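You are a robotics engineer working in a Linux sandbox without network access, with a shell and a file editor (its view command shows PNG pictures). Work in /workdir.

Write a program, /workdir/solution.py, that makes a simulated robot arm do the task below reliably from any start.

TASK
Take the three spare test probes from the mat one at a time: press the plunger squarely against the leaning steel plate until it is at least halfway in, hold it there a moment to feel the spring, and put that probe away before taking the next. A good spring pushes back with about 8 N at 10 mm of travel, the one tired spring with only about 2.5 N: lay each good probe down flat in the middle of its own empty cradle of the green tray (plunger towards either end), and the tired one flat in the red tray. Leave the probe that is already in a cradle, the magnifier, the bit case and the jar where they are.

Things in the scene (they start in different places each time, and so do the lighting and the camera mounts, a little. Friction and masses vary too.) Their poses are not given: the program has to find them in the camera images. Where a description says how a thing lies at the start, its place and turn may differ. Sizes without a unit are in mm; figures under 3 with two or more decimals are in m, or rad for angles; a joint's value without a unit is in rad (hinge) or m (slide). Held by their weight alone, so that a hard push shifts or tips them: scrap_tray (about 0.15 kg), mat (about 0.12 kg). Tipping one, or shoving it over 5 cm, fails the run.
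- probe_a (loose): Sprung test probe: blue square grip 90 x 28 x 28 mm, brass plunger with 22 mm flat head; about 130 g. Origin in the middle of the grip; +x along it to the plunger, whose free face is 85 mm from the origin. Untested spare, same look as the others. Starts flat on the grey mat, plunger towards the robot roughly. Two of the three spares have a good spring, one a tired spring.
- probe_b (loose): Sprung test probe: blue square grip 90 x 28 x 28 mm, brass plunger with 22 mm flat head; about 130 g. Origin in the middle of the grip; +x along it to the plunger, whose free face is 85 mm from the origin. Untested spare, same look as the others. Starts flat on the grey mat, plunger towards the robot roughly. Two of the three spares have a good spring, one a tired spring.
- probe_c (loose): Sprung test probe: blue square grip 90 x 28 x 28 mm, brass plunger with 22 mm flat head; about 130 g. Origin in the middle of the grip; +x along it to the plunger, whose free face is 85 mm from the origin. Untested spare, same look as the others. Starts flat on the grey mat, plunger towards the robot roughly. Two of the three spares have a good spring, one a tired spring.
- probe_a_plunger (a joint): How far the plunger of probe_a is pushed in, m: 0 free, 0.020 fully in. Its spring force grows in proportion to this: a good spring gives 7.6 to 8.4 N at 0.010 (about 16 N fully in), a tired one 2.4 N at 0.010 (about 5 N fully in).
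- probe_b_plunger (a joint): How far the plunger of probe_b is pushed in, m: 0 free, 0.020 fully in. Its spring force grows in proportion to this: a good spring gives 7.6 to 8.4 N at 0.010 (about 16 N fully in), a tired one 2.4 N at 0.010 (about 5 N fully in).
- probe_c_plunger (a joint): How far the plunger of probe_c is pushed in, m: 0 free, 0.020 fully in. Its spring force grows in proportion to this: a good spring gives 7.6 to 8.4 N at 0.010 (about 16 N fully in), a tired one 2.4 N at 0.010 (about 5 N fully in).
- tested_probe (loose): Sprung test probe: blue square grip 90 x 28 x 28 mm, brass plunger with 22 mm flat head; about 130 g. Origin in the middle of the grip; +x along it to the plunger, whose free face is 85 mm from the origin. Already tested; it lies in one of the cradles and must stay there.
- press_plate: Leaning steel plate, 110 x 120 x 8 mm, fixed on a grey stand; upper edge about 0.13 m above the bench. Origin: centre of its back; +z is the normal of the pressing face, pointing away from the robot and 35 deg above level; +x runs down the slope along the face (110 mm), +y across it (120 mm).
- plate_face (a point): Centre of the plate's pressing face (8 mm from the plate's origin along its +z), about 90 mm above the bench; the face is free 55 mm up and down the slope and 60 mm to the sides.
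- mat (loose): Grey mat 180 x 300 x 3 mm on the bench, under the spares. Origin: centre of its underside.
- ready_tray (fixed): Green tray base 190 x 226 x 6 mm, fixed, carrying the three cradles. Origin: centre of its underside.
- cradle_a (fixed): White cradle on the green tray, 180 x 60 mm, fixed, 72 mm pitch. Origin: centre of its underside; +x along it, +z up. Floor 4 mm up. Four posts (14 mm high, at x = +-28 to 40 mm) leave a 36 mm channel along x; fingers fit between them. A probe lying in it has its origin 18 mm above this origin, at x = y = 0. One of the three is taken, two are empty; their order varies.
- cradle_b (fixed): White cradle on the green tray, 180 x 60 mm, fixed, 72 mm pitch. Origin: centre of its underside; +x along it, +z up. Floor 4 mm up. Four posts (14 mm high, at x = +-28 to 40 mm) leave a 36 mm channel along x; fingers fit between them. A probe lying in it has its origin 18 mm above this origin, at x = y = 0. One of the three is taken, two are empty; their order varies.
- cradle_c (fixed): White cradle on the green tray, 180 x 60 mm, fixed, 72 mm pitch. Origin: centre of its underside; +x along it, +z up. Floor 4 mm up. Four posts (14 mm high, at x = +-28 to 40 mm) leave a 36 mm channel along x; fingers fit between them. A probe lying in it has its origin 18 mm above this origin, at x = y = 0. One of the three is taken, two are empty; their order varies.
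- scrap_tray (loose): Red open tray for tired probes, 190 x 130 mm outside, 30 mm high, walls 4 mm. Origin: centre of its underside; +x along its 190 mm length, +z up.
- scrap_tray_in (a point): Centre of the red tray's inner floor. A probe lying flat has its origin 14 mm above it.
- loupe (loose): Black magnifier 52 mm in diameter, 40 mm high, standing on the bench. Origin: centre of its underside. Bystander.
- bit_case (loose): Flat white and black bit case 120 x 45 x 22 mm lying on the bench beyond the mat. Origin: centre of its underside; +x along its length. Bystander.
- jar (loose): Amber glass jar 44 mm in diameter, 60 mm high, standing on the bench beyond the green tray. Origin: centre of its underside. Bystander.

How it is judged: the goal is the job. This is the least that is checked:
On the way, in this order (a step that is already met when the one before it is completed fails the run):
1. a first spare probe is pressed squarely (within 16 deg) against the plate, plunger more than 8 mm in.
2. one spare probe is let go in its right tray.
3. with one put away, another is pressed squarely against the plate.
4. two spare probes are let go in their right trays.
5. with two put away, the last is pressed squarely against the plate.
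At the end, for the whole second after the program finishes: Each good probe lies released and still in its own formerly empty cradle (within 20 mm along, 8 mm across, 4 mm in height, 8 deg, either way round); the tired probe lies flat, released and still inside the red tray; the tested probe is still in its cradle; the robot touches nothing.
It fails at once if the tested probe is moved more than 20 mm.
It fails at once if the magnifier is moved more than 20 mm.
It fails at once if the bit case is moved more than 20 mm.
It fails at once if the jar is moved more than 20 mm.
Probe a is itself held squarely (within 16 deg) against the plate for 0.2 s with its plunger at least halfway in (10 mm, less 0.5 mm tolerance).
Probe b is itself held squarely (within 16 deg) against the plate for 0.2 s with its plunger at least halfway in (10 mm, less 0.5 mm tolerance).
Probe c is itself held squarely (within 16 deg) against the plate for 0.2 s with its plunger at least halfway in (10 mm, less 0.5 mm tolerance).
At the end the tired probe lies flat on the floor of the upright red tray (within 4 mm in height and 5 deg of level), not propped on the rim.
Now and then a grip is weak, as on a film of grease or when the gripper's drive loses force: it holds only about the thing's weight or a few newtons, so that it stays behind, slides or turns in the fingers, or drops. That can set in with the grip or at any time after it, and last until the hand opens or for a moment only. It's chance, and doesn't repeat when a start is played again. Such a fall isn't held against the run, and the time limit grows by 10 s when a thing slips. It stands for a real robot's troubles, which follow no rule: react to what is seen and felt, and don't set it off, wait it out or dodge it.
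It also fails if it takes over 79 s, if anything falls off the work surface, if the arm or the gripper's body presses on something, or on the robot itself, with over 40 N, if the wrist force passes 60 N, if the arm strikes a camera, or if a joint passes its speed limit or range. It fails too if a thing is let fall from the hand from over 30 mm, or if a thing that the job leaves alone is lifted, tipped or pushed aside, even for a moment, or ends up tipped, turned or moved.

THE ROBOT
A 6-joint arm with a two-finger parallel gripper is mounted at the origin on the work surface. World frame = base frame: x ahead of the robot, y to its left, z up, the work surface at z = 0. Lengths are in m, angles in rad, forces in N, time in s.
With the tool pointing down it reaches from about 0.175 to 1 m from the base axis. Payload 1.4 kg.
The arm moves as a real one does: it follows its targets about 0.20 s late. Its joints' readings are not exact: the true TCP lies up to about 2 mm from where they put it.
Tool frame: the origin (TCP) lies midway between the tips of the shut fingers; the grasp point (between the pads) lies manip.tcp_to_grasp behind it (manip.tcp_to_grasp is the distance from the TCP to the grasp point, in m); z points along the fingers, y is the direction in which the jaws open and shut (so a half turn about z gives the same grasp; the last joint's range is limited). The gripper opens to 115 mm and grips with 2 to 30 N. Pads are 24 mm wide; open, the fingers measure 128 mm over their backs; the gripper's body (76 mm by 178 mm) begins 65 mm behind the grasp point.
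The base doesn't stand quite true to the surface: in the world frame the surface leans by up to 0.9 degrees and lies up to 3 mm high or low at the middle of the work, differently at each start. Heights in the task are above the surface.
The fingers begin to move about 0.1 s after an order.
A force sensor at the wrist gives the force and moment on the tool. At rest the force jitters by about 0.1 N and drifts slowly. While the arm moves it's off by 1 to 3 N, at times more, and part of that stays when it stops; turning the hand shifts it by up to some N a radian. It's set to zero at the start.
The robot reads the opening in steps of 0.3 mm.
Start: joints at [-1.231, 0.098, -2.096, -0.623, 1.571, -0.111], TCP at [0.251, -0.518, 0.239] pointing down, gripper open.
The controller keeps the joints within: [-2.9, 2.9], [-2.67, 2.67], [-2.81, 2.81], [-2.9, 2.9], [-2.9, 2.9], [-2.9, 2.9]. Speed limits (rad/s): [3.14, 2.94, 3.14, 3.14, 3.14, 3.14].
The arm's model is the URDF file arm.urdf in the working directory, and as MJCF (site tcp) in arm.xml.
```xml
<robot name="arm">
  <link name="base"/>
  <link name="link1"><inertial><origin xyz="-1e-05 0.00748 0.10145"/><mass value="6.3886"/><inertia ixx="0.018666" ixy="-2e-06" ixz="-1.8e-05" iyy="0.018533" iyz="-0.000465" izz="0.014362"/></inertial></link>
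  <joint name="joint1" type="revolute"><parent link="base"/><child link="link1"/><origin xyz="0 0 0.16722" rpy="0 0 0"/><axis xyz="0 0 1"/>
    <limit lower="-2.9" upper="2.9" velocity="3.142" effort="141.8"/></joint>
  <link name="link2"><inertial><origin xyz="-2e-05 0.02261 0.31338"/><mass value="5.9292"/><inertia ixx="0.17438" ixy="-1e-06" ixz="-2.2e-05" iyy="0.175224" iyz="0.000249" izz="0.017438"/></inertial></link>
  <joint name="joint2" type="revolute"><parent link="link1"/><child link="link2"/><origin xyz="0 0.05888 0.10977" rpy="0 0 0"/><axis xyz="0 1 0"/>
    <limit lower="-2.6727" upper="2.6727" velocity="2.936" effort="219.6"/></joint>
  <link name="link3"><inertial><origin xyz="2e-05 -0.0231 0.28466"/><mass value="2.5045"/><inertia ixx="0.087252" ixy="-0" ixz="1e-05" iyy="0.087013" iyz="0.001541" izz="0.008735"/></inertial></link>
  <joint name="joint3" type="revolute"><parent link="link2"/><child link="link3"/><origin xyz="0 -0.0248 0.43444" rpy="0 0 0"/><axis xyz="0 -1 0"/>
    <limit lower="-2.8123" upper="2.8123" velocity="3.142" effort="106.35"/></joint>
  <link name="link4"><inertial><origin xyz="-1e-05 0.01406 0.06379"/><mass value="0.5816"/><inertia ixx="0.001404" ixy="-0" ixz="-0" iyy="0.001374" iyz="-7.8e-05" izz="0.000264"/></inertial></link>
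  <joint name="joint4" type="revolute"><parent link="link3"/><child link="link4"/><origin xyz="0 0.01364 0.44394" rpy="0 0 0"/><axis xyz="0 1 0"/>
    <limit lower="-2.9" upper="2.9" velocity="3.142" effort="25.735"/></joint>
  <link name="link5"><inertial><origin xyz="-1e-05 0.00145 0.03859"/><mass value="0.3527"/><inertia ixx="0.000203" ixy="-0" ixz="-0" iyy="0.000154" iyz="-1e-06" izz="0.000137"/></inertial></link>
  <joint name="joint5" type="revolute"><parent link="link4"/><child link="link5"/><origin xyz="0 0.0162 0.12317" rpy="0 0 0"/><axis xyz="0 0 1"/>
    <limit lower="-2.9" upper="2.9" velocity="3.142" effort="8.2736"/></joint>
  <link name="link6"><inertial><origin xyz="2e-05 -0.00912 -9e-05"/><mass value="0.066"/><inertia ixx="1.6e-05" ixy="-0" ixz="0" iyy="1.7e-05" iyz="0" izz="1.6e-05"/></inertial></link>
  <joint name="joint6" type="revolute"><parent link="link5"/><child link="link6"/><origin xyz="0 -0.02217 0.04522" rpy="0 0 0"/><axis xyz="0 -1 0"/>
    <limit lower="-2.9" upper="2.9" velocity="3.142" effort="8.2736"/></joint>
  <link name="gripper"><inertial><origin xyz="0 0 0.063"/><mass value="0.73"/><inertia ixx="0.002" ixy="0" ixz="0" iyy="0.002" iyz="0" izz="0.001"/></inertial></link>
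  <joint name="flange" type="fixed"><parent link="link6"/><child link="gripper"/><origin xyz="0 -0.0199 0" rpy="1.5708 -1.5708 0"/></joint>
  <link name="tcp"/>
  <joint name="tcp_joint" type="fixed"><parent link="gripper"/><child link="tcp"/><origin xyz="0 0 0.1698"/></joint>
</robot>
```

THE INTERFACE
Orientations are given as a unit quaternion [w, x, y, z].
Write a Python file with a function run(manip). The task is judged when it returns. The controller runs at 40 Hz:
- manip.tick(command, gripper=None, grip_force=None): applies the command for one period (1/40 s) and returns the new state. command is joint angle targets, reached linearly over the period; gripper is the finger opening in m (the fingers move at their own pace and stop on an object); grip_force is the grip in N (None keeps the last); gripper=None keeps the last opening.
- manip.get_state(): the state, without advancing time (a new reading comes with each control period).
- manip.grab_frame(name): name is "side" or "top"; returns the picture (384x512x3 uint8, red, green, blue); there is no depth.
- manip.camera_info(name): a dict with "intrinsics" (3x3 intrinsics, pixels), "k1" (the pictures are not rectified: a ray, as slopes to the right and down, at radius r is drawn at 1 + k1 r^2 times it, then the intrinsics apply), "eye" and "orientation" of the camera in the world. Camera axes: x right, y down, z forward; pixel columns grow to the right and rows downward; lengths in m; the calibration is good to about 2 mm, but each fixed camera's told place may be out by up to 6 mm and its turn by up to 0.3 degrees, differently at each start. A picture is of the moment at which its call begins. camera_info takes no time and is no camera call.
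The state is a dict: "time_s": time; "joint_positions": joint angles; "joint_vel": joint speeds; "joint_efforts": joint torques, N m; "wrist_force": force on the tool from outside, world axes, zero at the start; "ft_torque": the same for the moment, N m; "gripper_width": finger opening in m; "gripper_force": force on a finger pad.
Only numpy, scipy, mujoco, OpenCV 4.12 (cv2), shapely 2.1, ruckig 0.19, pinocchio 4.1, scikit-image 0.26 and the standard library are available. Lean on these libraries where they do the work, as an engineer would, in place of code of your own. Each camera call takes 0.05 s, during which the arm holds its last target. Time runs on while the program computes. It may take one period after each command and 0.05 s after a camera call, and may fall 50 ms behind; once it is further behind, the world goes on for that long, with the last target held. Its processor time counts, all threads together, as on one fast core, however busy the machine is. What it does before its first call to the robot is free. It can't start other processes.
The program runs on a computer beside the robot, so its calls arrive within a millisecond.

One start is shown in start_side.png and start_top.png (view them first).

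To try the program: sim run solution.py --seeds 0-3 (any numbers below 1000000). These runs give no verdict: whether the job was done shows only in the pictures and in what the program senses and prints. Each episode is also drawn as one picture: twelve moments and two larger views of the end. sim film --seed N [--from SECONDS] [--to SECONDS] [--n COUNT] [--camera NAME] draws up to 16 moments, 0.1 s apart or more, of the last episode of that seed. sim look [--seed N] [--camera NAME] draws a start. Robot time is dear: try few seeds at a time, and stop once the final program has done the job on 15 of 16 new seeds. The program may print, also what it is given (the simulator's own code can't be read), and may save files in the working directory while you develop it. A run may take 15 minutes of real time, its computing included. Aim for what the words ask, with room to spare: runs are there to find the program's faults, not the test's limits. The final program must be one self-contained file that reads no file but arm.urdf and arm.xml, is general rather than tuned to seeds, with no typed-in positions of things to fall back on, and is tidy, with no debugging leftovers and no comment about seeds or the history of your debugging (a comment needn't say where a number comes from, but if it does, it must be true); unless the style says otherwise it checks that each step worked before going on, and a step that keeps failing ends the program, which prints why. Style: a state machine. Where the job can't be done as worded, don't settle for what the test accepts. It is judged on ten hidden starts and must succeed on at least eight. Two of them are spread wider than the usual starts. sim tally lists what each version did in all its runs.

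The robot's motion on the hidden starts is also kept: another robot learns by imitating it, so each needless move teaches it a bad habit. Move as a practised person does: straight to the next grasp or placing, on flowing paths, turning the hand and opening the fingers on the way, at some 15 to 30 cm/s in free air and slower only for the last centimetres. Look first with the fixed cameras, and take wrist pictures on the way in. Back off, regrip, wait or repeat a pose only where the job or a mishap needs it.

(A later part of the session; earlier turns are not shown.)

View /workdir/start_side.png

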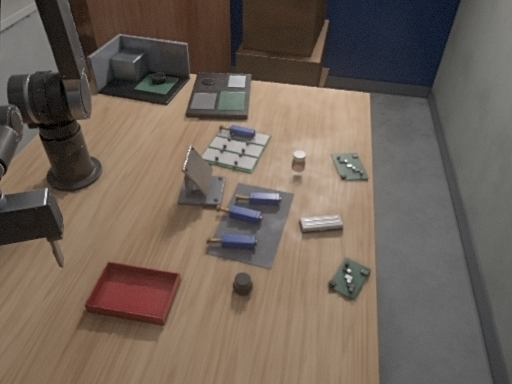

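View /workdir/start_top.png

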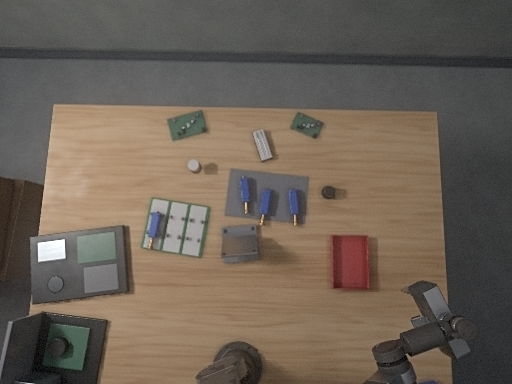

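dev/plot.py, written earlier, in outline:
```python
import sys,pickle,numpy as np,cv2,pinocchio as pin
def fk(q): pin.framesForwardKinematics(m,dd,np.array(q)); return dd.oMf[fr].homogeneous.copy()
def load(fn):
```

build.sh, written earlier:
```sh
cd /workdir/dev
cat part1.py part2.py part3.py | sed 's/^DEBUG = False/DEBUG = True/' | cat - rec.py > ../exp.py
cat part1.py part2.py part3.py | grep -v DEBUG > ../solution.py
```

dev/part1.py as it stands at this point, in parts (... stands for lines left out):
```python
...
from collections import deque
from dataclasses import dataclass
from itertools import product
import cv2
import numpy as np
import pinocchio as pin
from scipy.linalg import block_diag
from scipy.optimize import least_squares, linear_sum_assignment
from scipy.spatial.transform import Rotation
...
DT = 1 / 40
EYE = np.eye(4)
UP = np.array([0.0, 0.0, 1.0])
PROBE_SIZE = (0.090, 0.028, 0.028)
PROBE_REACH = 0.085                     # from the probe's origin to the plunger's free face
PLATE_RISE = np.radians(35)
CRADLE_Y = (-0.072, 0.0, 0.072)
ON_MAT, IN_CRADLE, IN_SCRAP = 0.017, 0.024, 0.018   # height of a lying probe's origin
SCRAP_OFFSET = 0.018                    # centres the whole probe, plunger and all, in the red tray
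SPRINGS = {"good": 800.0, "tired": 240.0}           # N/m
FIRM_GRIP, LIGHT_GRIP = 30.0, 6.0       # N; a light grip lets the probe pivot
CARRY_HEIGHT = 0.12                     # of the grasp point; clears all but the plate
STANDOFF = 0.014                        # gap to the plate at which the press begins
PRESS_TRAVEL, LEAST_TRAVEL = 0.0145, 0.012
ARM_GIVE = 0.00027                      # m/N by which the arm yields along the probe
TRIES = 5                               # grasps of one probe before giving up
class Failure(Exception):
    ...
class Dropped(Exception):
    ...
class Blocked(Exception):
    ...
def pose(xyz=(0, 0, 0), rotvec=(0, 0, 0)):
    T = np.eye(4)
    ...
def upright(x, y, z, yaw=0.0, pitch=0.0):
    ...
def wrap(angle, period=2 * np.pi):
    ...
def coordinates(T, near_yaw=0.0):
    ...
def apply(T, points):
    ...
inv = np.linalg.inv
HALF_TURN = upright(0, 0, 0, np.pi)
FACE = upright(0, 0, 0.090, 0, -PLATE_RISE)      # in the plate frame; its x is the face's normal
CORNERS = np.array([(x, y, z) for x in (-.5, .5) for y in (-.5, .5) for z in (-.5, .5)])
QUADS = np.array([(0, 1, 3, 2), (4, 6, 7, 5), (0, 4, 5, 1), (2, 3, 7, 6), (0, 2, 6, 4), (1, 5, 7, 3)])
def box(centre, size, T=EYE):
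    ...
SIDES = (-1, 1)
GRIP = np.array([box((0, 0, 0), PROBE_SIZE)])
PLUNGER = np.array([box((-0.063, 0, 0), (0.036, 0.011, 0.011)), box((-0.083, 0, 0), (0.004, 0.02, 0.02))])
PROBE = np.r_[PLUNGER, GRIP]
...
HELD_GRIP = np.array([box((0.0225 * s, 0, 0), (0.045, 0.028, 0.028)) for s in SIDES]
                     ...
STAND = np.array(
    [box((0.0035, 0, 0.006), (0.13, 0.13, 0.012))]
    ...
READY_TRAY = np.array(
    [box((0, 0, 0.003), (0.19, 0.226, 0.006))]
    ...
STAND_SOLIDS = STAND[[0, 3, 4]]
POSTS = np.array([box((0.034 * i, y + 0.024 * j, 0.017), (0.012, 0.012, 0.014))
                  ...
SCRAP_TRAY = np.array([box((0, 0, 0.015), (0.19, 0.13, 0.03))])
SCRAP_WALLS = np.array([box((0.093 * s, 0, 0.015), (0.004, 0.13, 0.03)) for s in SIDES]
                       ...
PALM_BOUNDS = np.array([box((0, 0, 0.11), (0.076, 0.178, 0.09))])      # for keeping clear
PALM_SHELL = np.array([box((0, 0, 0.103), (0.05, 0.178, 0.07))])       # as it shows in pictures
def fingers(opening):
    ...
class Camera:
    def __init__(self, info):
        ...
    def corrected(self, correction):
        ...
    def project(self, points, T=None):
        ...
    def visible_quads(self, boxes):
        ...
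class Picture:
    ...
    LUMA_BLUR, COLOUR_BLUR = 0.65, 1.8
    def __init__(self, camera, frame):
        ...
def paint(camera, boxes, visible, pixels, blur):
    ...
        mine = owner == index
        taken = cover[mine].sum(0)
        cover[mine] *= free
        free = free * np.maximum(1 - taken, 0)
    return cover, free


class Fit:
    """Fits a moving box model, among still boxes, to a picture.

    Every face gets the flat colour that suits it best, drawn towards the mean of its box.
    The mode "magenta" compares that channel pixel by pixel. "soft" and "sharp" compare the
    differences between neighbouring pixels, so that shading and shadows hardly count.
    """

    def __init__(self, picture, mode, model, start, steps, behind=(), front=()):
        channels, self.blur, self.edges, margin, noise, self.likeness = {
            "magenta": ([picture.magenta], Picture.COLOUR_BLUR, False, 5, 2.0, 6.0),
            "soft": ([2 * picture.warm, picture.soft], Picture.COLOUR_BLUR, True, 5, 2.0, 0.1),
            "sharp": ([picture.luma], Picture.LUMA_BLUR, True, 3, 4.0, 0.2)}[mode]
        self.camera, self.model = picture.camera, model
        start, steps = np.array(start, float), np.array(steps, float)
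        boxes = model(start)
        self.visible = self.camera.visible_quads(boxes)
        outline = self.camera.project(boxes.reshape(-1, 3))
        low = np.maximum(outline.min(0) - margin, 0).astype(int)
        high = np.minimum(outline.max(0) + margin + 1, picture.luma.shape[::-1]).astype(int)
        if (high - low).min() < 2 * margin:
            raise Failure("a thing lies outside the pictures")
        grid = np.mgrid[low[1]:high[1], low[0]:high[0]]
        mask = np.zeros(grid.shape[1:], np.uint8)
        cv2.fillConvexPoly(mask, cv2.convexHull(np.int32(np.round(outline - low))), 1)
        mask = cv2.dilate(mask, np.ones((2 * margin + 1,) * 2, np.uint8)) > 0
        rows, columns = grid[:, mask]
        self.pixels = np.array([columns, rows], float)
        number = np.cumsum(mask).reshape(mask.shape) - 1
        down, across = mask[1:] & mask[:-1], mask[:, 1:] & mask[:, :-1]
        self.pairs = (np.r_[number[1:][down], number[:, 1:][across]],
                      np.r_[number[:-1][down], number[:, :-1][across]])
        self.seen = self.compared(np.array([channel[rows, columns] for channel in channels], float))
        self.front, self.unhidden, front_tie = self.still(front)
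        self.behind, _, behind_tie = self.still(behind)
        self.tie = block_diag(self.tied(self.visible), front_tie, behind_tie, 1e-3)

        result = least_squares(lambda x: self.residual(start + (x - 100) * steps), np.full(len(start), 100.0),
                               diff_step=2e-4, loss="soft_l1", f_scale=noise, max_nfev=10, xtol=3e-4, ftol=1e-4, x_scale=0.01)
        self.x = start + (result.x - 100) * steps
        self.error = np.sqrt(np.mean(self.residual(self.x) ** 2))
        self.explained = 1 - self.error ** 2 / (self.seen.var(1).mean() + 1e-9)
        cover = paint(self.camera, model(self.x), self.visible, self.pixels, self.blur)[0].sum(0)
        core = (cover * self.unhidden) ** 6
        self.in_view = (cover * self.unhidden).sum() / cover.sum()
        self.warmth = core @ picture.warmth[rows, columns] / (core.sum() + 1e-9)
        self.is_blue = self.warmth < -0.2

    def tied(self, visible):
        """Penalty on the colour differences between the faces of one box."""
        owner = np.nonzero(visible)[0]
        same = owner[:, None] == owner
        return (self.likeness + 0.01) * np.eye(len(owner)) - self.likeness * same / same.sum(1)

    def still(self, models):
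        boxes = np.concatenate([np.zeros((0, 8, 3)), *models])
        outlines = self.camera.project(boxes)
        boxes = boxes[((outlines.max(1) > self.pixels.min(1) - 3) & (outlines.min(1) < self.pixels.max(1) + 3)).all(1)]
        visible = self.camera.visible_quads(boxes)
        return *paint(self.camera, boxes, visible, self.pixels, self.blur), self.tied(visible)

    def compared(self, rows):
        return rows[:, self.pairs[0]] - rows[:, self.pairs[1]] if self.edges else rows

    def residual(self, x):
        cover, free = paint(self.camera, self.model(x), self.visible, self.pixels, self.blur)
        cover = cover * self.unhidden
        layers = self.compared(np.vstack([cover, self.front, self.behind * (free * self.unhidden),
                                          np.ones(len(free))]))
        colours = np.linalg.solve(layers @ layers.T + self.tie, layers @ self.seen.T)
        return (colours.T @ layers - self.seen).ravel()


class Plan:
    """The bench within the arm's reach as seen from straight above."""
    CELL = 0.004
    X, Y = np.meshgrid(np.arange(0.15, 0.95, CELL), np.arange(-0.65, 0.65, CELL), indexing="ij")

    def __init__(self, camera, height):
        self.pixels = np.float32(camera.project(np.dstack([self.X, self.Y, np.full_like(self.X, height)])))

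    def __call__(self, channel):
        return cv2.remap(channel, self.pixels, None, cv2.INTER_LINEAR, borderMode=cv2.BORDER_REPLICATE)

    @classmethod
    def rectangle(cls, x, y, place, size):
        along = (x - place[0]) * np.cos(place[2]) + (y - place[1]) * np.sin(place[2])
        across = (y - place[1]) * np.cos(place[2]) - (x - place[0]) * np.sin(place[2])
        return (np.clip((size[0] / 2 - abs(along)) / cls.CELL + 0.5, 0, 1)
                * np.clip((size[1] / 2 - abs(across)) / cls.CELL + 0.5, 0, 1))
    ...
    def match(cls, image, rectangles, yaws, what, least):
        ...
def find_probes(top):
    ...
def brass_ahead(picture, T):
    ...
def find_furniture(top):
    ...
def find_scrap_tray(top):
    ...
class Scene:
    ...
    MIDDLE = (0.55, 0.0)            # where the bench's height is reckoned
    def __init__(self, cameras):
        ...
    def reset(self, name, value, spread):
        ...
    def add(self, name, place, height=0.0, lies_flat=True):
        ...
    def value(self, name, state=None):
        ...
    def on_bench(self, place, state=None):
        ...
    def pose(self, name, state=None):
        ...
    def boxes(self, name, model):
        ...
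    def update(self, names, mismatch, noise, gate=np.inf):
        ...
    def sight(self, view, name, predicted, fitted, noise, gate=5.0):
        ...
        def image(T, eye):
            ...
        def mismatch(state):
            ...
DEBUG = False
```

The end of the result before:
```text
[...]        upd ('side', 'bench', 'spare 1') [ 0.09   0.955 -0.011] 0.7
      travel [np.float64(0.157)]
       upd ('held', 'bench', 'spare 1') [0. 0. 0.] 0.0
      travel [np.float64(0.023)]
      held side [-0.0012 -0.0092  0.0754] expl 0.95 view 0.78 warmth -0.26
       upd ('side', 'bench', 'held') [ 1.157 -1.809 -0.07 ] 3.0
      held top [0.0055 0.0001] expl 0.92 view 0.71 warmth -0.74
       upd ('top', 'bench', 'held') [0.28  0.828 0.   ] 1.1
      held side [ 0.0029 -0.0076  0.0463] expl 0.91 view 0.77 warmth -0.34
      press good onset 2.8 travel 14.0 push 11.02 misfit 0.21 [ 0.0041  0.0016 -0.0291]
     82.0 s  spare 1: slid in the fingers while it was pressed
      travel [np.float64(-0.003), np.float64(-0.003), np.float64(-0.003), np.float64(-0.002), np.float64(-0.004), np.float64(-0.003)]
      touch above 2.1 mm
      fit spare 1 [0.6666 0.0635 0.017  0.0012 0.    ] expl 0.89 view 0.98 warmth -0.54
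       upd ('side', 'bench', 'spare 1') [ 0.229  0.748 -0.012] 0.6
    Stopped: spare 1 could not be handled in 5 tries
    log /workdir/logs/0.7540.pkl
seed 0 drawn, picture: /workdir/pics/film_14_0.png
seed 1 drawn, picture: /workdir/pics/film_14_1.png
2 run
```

```bash
cd /workdir/dev; cat > t10.py <<'E'
import sys; sys.path.insert(0,'..')
from exp import *; from plot import load,fk
rows=[]
for fn,idx in (('0.7540',(0,1,2,3,6,7)),('0.7439',(0,1,2,3,5,6))):
  d=load(f'../logs/{fn}.pkl'); L=d['L']; cams={n:Camera(i) for n,i in L['info'].items()}; t=[]
  fr=[x for x in L['frames'] if x[0]=='side' and abs(fk(x[1]['joint_positions'])[2,2])<.9]
  for n,st,f in [fr[i] for i in idx]:
    H=fk(st['joint_positions'])@pose((0,0,-.0115),(np.pi,0,0)); c=cams[n]; u=c.project(H[:3,3]).astype(int); z=6; pic=Picture(c,f); s=np.s_[u[1]-30:u[1]+25,u[0]-28:u[0]+27]
    g=lambda a:np.dstack([np.uint8(np.clip(a,0,255))]*3)
    t.append(np.vstack([cv2.resize(i,None,fx=z,fy=z,interpolation=cv2.INTER_CUBIC) for i in (np.uint8(np.clip(f[s][...,::-1]*1.4,0,255)),g(pic.magenta[s]*8+110),g(pic.warm[s]*2+128))]))
  rows.append(np.hstack(t))
cv2.imwrite('/tmp/m.png',np.vstack(rows))
E
python3 t10.py; cd ..; sim film --seed 1 --from 5 --to 13 --n 16
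```

View /tmp/m.png

```text
picture: /workdir/pics/part_0_1.png
```

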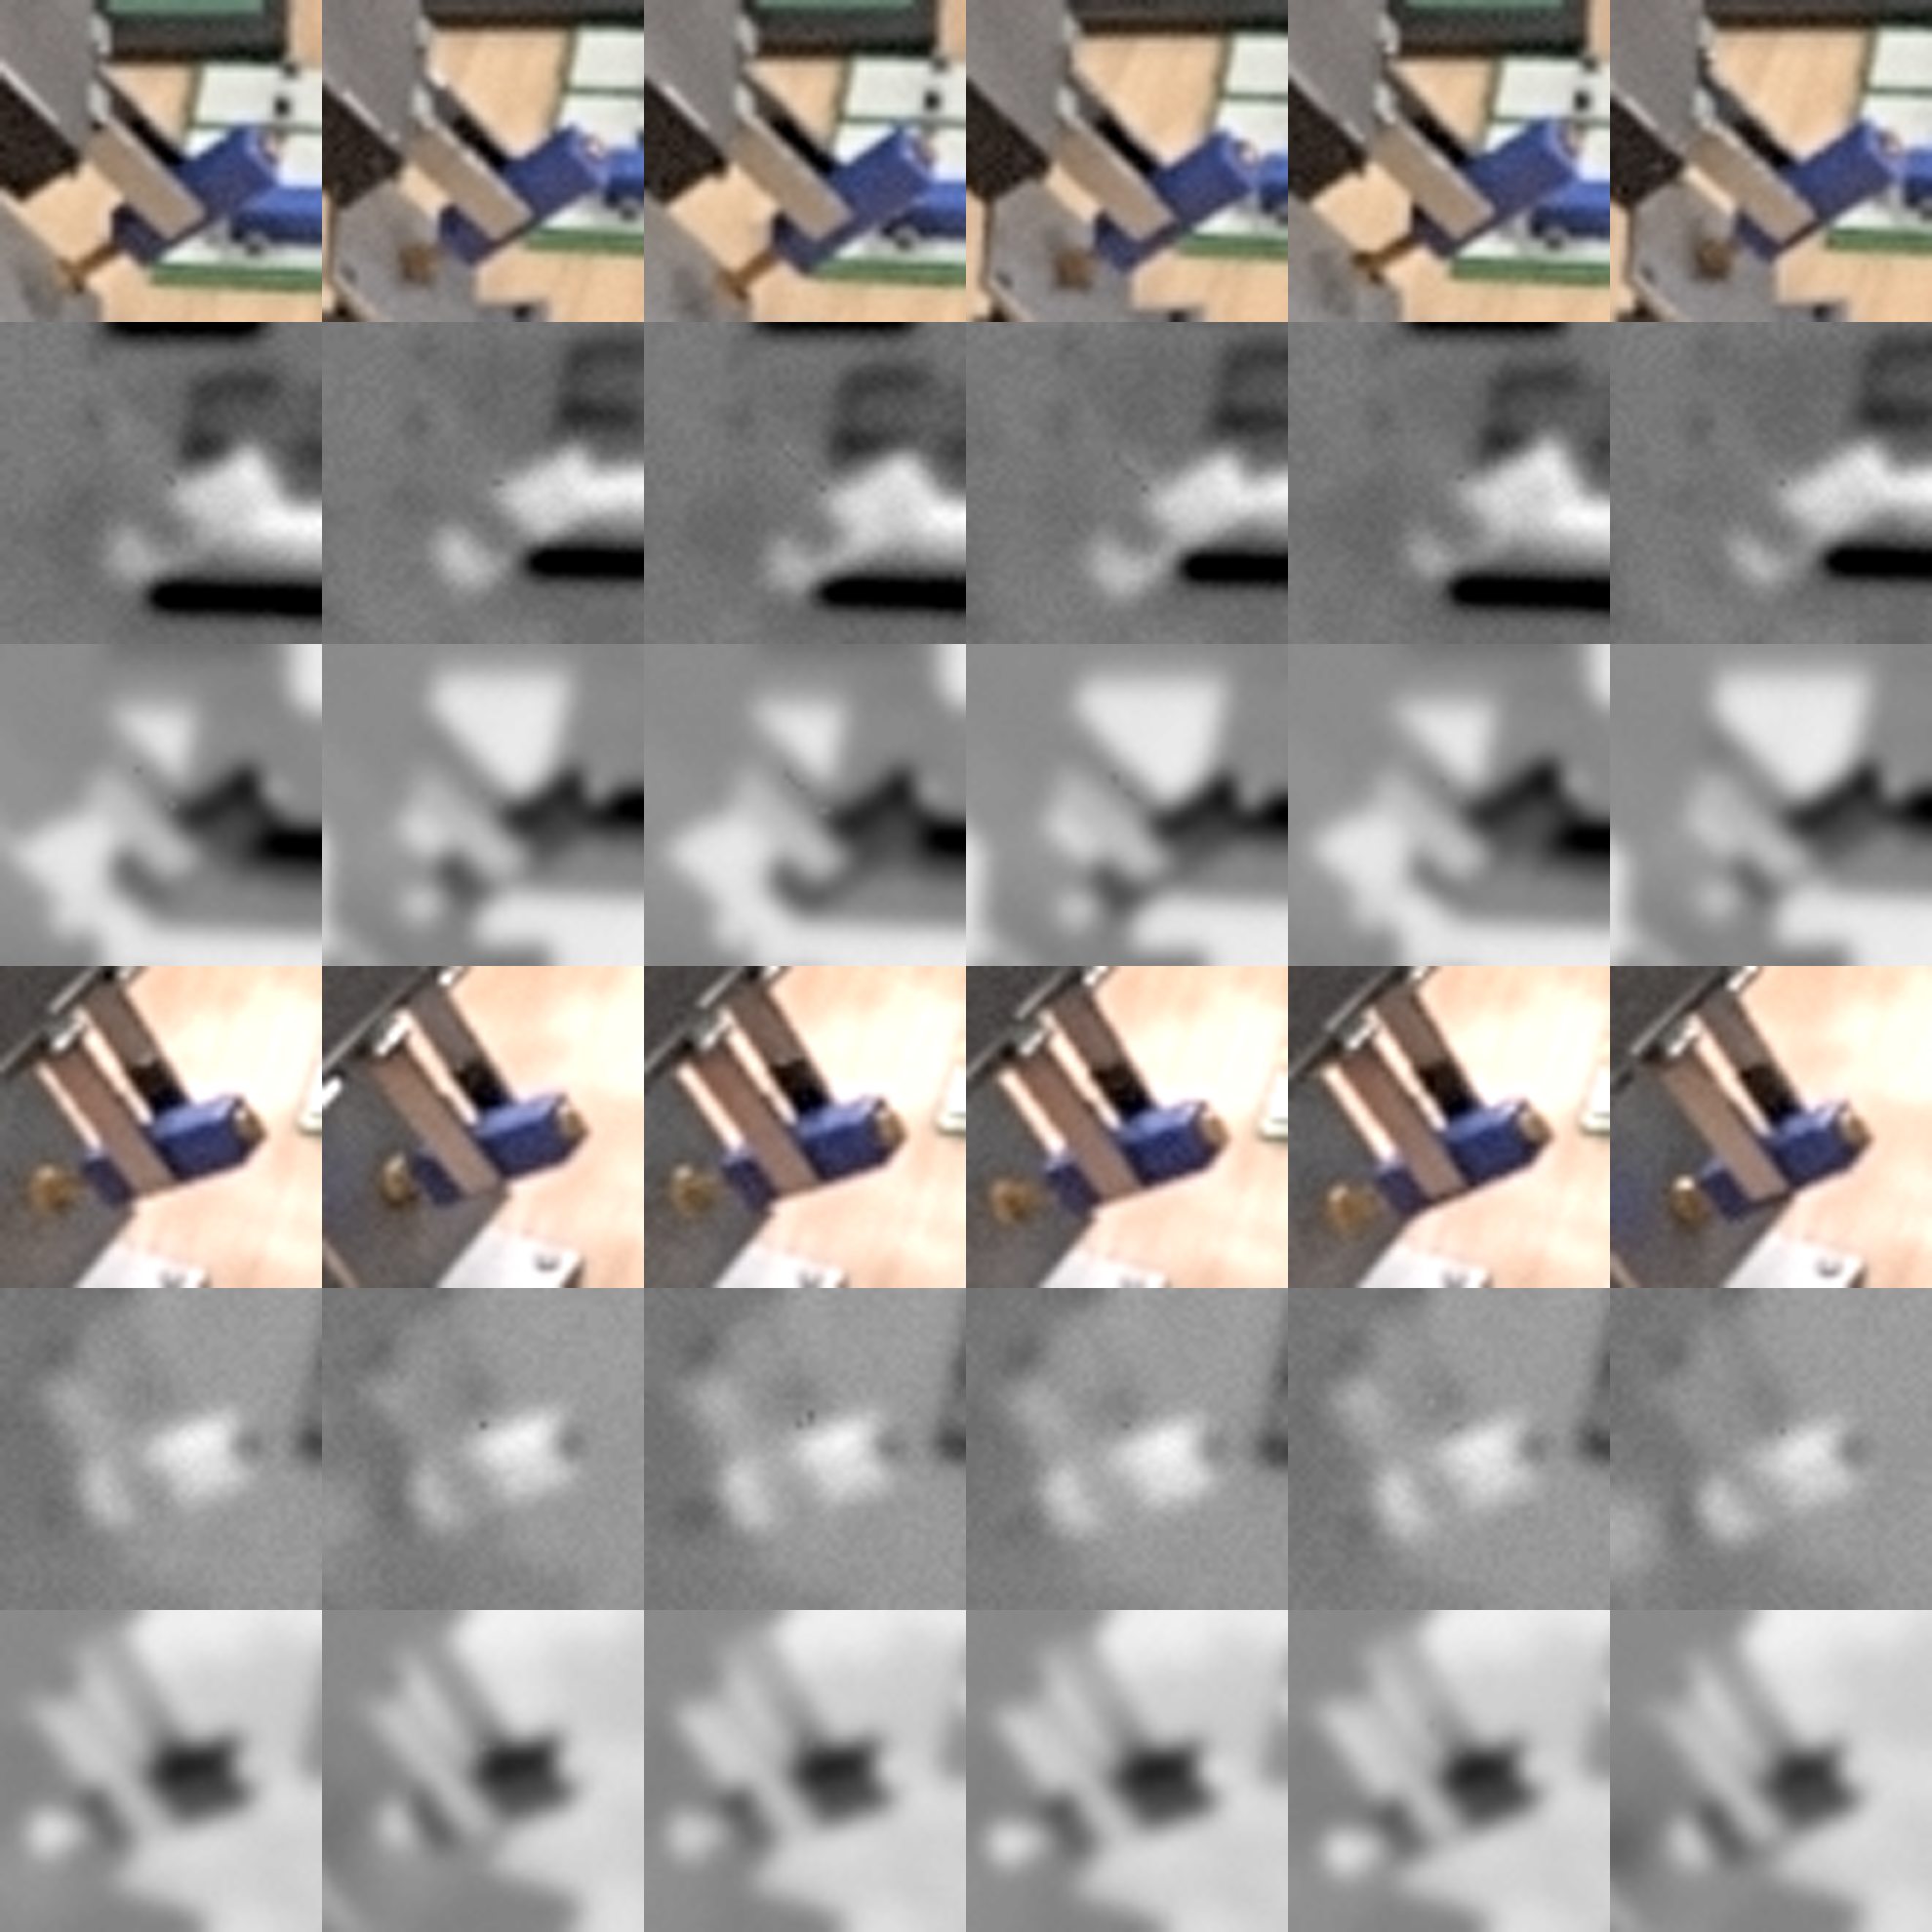

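```bash
cd /workdir/dev; python3 - <<'E'
s=open('part1.py').read()
a=s.index('class Fit:'); b=s.index('class Plan:')
s=s[:a]+'''class Fit:
    """Fits a moving box model, among still boxes, to a picture.

    Every face gets the flat colour that suits it best, drawn towards the mean of its box; an
    earlier picture may stand for the background. The mode "magenta" compares that channel pixel
    by pixel. "soft" and "sharp" compare the differences between neighbouring pixels, so that
    shading and shadows hardly count.
    """
    MODES = {   # channels and their weights, blur, by differences, margin, noise, pull to the mean
        "magenta": (dict(magenta=1), Picture.COLOUR_BLUR, False, 5, 2.0, 6.0),
        "soft": (dict(warm=2, magenta=4, soft=1), Picture.COLOUR_BLUR, True, 5, 2.0, 0.1),
        "sharp": (dict(luma=1), Picture.LUMA_BLUR, True, 3, 4.0, 0.2)}

    def __init__(self, picture, mode, model, start, steps, behind=(), front=(), background=None, around=slice(None)):
        weights, self.blur, self.edges, margin, noise, self.pull = self.MODES[mode]
        self.camera, self.model = picture.camera, model
        start, steps = np.array(start, float), np.array(steps, float)
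        boxes = model(start)
        self.visible = self.camera.visible_quads(boxes)
        rows, columns = self.choose_pixels(boxes[around], margin, picture.luma.shape)

        def channels(source):
            return np.array([weight * getattr(source, name)[rows, columns] for name, weight in weights.items()], float)

        self.seen = self.compared(channels(picture))
        self.front, self.unhidden, front_tie = self.still(front)
        self.behind, uncovered, behind_tie = self.still(behind)
        rest = [*(channels(background) / 50 if background else ()), np.ones(len(rows))]
        self.behind = np.vstack([self.behind, rest * uncovered])
        self.tie = block_diag(self.tied(self.visible), front_tie, behind_tie, 1e-3 * np.eye(len(rest)))

        # The parameters are counted in steps from an offset, which sets the difference quotients' width.
        result = least_squares(lambda x: self.residual(start + (x - 100) * steps), np.full(len(start), 100.0),
                               diff_step=2e-4, x_scale=0.01, loss="soft_l1", f_scale=noise,
                               max_nfev=10, xtol=3e-4, ftol=1e-4)
        self.x, self.cost = start + (result.x - 100) * steps, result.cost / len(result.fun)
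        self.explained = 1 - np.mean(result.fun ** 2) / (self.seen.var(1).mean() + 1e-9)
        cover = paint(self.camera, model(self.x), self.visible, self.pixels, self.blur)[0].sum(0)
        core = (cover * self.unhidden) ** 6
        self.in_view = (cover * self.unhidden).sum() / cover.sum()
        self.warmth = core @ picture.warmth[rows, columns] / (core.sum() + 1e-9)
        self.is_blue = self.warmth < -0.12

    def choose_pixels(self, boxes, margin, shape):
        outline = self.camera.project(boxes.reshape(-1, 3))
        mask = np.zeros(shape, np.uint8)
        cv2.fillConvexPoly(mask, cv2.convexHull(np.int32(np.round(outline))), 1)
        mask = cv2.dilate(mask, cv2.getStructuringElement(cv2.MORPH_ELLIPSE, (2 * margin + 1,) * 2))
        if not mask.any():
            raise Failure("a thing lies outside the pictures")
        left, top, width, height = cv2.boundingRect(mask)
        mask = mask[top:top + height, left:left + width] > 0
        number = np.cumsum(mask).reshape(mask.shape) - 1
        down, across = mask[1:] & mask[:-1], mask[:, 1:] & mask[:, :-1]
        self.pairs = (np.r_[number[1:][down], number[:, 1:][across]],
                      np.r_[number[:-1][down], number[:, :-1][across]])
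        rows, columns = np.nonzero(mask) + np.array([[top], [left]])
        self.pixels = np.array([columns, rows], float)
        return rows, columns

    def tied(self, visible):
        """Penalty on the colour differences between the faces of one box."""
        owner = np.nonzero(visible)[0]
        same = owner[:, None] == owner
        return (self.pull + 0.01) * np.eye(len(owner)) - self.pull * same / same.sum(1)

    def still(self, models):
        boxes = np.concatenate([np.zeros((0, 8, 3)), *models])
        outlines = self.camera.project(boxes)
        boxes = boxes[((outlines.max(1) > self.pixels.min(1) - 3) & (outlines.min(1) < self.pixels.max(1) + 3)).all(1)]
        visible = self.camera.visible_quads(boxes)
        return *paint(self.camera, boxes, visible, self.pixels, self.blur), self.tied(visible)

    def compared(self, rows):
        return rows[:, self.pairs[0]] - rows[:, self.pairs[1]] if self.edges else rows

    def residual(self, x):
        cover, free = paint(self.camera, self.model(x), self.visible, self.pixels, self.blur)
        layers = self.compared(np.vstack([cover * self.unhidden, self.front, self.behind * (free * self.unhidden)]))
        colours = np.linalg.solve(layers @ layers.T + self.tie, layers @ self.seen.T)
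        return (colours.T @ layers - self.seen).ravel()


'''+s[b:]
open('part1.py','w').write(s)
E
sh build.sh; cat > t11.py <<'E'
import sys; sys.path.insert(0,'..')
import exp; from exp import *; from plot import load,fk
exp.DEBUG=False
np.set_printoptions(precision=1,suppress=True,linewidth=250,sign=' ',floatmode='fixed')
T=[]
for fn in sys.argv[1:]:
  d=load(f'../logs/{fn}.pkl'); L=d['L']; cams={n:Camera(i) for n,i in L['info'].items()}
  ref={n:Picture(cams[n],f) for n,st,f in L['frames'][:2]}
  for n,st,f in [x for x in L['frames'] if abs(fk(x[1]['joint_positions'])[2,2])<.9]:
    H=fk(st['joint_positions'])@pose((0,0,-.0115),(np.pi,0,0)); pic=Picture(cams[n],f); fg=fingers(st['gripper_width'])
    pl=PLUNGER[:1].copy(); pl[...,0]=np.clip(pl[...,0],-.066,0)
    def mod(x):
        if n=='side': return apply(H@upright(x[0],0,x[1]),np.r_[fg[1:],apply(upright(x[2],0,x[3],0,x[4]),np.r_[pl,HELD_GRIP]),fg[:1],PALM_SHELL])
        return apply(H@upright(x[0],x[1],0),np.r_[apply(upright(x[2],0,-.005),np.r_[pl,HELD_GRIP]),fg,PALM_SHELL])
    x=(0,0,.006,-.005,0) if n=='side' else (0,0,.006); st_=(.003,)*4+(.04,) if n=='side' else (.003,)*3
    out=[]
    for mode in('soft','sharp'):
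        F=Fit(pic,mode,mod,x,st_,background=ref[n],around=slice(0,-1)); x=F.x; out+=[x*((1e3,)*4+(57.3,))[:len(x)],'%.2f'%F.explained]
    print(n,fn,'%5.1f'%st['time_s'],*out, ((x[:2]+x[2:4]) if n=='side' else x[:2]+(x[2],0))*1e3)
    u=cams[n].project(H[:3,3]).astype(int); z=6
    im=cv2.resize(f[u[1]-30:u[1]+25,u[0]-28:u[0]+27,::-1],None,fx=z,fy=z,interpolation=cv2.INTER_CUBIC)
    for q in cams[n].project(mod(x)):
        for k in QUADS: cv2.polylines(im,[np.int32((q[k]-u+(28.5,30.5))*z)],True,(0,0,255))
    T.append(im)
T=T[:9]+T[-9:]
cv2.imwrite('/tmp/m.png',np.vstack([np.hstack(T[i:i+6]) for i in(0,6,12)]))
E
OMP_NUM_THREADS=1 python3 t11.py 0.7540 0.7439 | sort -s -k1,2
```

View /tmp/m.png

```text
side 0.7439   5.7 [-2.1  6.5  6.0 -6.6  1.1] 0.74 [-1.3  6.0 -0.7 -7.9  0.8] 0.53 [-2.0 -1.9]
side 0.7439   7.2 [-2.7  4.6  4.4 -4.4  2.6] 0.73 [-1.6  2.3 -0.4 -3.5  2.2] 0.43 [-2.0 -1.1]
side 0.7439  14.3 [-1.7  7.3  5.7 -8.0  0.1] 0.74 [ -1.2  12.4   8.2 -14.1  -0.4] 0.53 [ 7.0 -1.7]
side 0.7439  20.7 [-1.7  7.9  8.7 -8.1 -0.4] 0.74 [ -1.3  12.5  10.4 -14.0  -0.6] 0.52 [ 9.1 -1.4]
side 0.7439  22.2 [-3.5  3.8 11.5 -2.9  1.8] 0.73 [-1.4  0.9 11.0 -2.6 -0.5] 0.41 [ 9.5 -1.7]
side 0.7439  30.1 [ -1.3   8.2   6.4 -11.2  -5.2] 0.75 [ -1.1  12.7   8.8 -16.1  -5.0] 0.56 [ 7.7 -3.4]
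side 0.7439  31.4 [-3.0  3.8  6.8 -5.7 -2.4] 0.73 [-1.5  0.6  0.3 -5.6 -5.9] 0.42 [-1.2 -5.0]
side 0.7540   6.1 [-1.4 -1.1 10.5 -8.1 -5.8] 0.71 [ -2.0   1.4  12.4 -11.3  -5.3] 0.52 [10.4 -9.9]
side 0.7540   7.4 [-1.9 -3.7  5.8 -7.8 -2.9] 0.71 [ -2.2  -5.3   5.1 -10.5   3.6] 0.52 [  3.0 -15.8]
side 0.7540  22.4 [ -1.5  -2.7  12.3 -11.6  -9.4] 0.71 [ -2.2  -3.1  13.0 -12.7  -9.5] 0.54 [ 10.9 -15.8]
side 0.7540  23.8 [ -1.5  -4.8   8.8 -10.2  -7.2] 0.70 [ -1.9  -5.7  11.1  -9.5 -12.2] 0.52 [  9.2 -15.2]
side 0.7540  31.6 [ -0.6   2.2  12.8 -12.8  -6.4] 0.70 [ -1.8   1.2  15.1 -12.4  -6.9] 0.51 [ 13.3 -11.2]
side 0.7540  33.0 [-1.4 -4.3 11.4 -4.4 -6.6] 0.70 [-2.1 -4.9 14.6 -5.0 -9.3] 0.50 [12.6 -9.9]
side 0.7540  39.8 [ -0.6   7.1  13.5 -18.9  -7.0] 0.72 [ -1.8   7.0  16.0 -19.5  -6.5] 0.51 [ 14.1 -12.5]
side 0.7540  41.2 [-1.5 -2.6 11.4 -7.0 -5.6] 0.70 [-2.3 -5.3 15.9 -4.9 -8.7] 0.50 [ 13.6 -10.2]
side 0.7540  48.0 [ -1.5   9.6  13.8 -22.8  -6.9] 0.73 [ -2.1  10.8  16.6 -23.3  -7.2] 0.51 [ 14.5 -12.5]
side 0.7540  49.4 [-1.8 -3.3 12.2 -6.8 -5.6] 0.70 [-2.3 -5.2 16.7 -5.5 -8.7] 0.48 [ 14.5 -10.7]
side 0.7540  56.1 [ -1.1  10.3  14.6 -24.8  -7.7] 0.65 [ -2.1   7.8  17.6 -24.0  -6.6] 0.49 [ 15.5 -16.3]
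side 0.7540  64.8 [ -1.3  10.5  14.5 -23.5  -9.4] 0.66 [ -2.3  11.3  18.2 -24.0  -8.9] 0.48 [ 15.9 -12.7]
side 0.7540  66.3 [-1.6 -4.9 14.0 -6.6 -6.3] 0.70 [-2.3 -5.2 17.7 -6.5 -9.2] 0.47 [ 15.3 -11.8]
side 0.7540  72.5 [ -2.0  11.4  15.2 -23.6  -9.9] 0.66 [ -2.5  11.2  19.1 -23.4  -9.5] 0.47 [ 16.6 -12.2]
side 0.7540  74.0 [-1.7 -4.4 14.3 -6.9 -6.2] 0.69 [-2.2 -5.5 18.5 -6.1 -8.8] 0.48 [ 16.3 -11.6]
side 0.7540  80.3 [ -0.8  11.1  14.3 -23.2  -9.7] 0.66 [ -2.2  10.4  19.8 -22.8  -9.5] 0.48 [ 17.6 -12.4]
side 0.7540  82.0 [-2.4 -3.2 15.3 -9.3 -5.7] 0.70 [-2.4 -5.6 20.0 -5.6 -9.4] 0.47 [ 17.6 -11.2]
top 0.7439   5.8 [-9.2  2.0 17.8] 0.94 [-0.4  1.1  8.0] 0.47 [ 7.7  1.1]
top 0.7439  20.8 [-8.7  2.7 15.3] 0.94 [-1.1  3.3  5.9] 0.48 [ 4.8  3.3]
top 0.7439  30.1 [-8.5  2.1 14.7] 0.94 [-1.6  1.8  5.7] 0.45 [ 4.1  1.8]
top 0.7540   6.1 [-13.7   6.4  15.8] 0.92 [-15.5   6.4  20.5] 0.57 [ 5.0  6.4]
top 0.7540  22.4 [-14.3   5.6  22.1] 0.91 [-15.5   6.3  24.7] 0.54 [ 9.3  6.3]
top 0.7540  31.6 [-14.1   6.1  21.4] 0.91 [-15.7   6.4  26.4] 0.56 [ 10.6   6.4]
top 0.7540  39.8 [-13.6   5.6  22.8] 0.90 [-16.2   6.9  28.8] 0.54 [ 12.5   6.9]
top 0.7540  48.0 [-13.1   5.6  22.2] 0.90 [-16.0   6.5  28.9] 0.52 [ 12.9   6.5]
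top 0.7540  64.9 [-12.7   5.5  27.2] 0.91 [-16.2   6.3  32.2] 0.54 [ 16.1   6.3]
top 0.7540  72.5 [-10.6   5.4  25.6] 0.90 [-16.2   6.3  33.3] 0.56 [ 17.1   6.3]
top 0.7540  80.4 [-11.6   5.3  27.4] 0.90 [-15.5   6.3  33.8] 0.52 [ 18.2   6.3]
```

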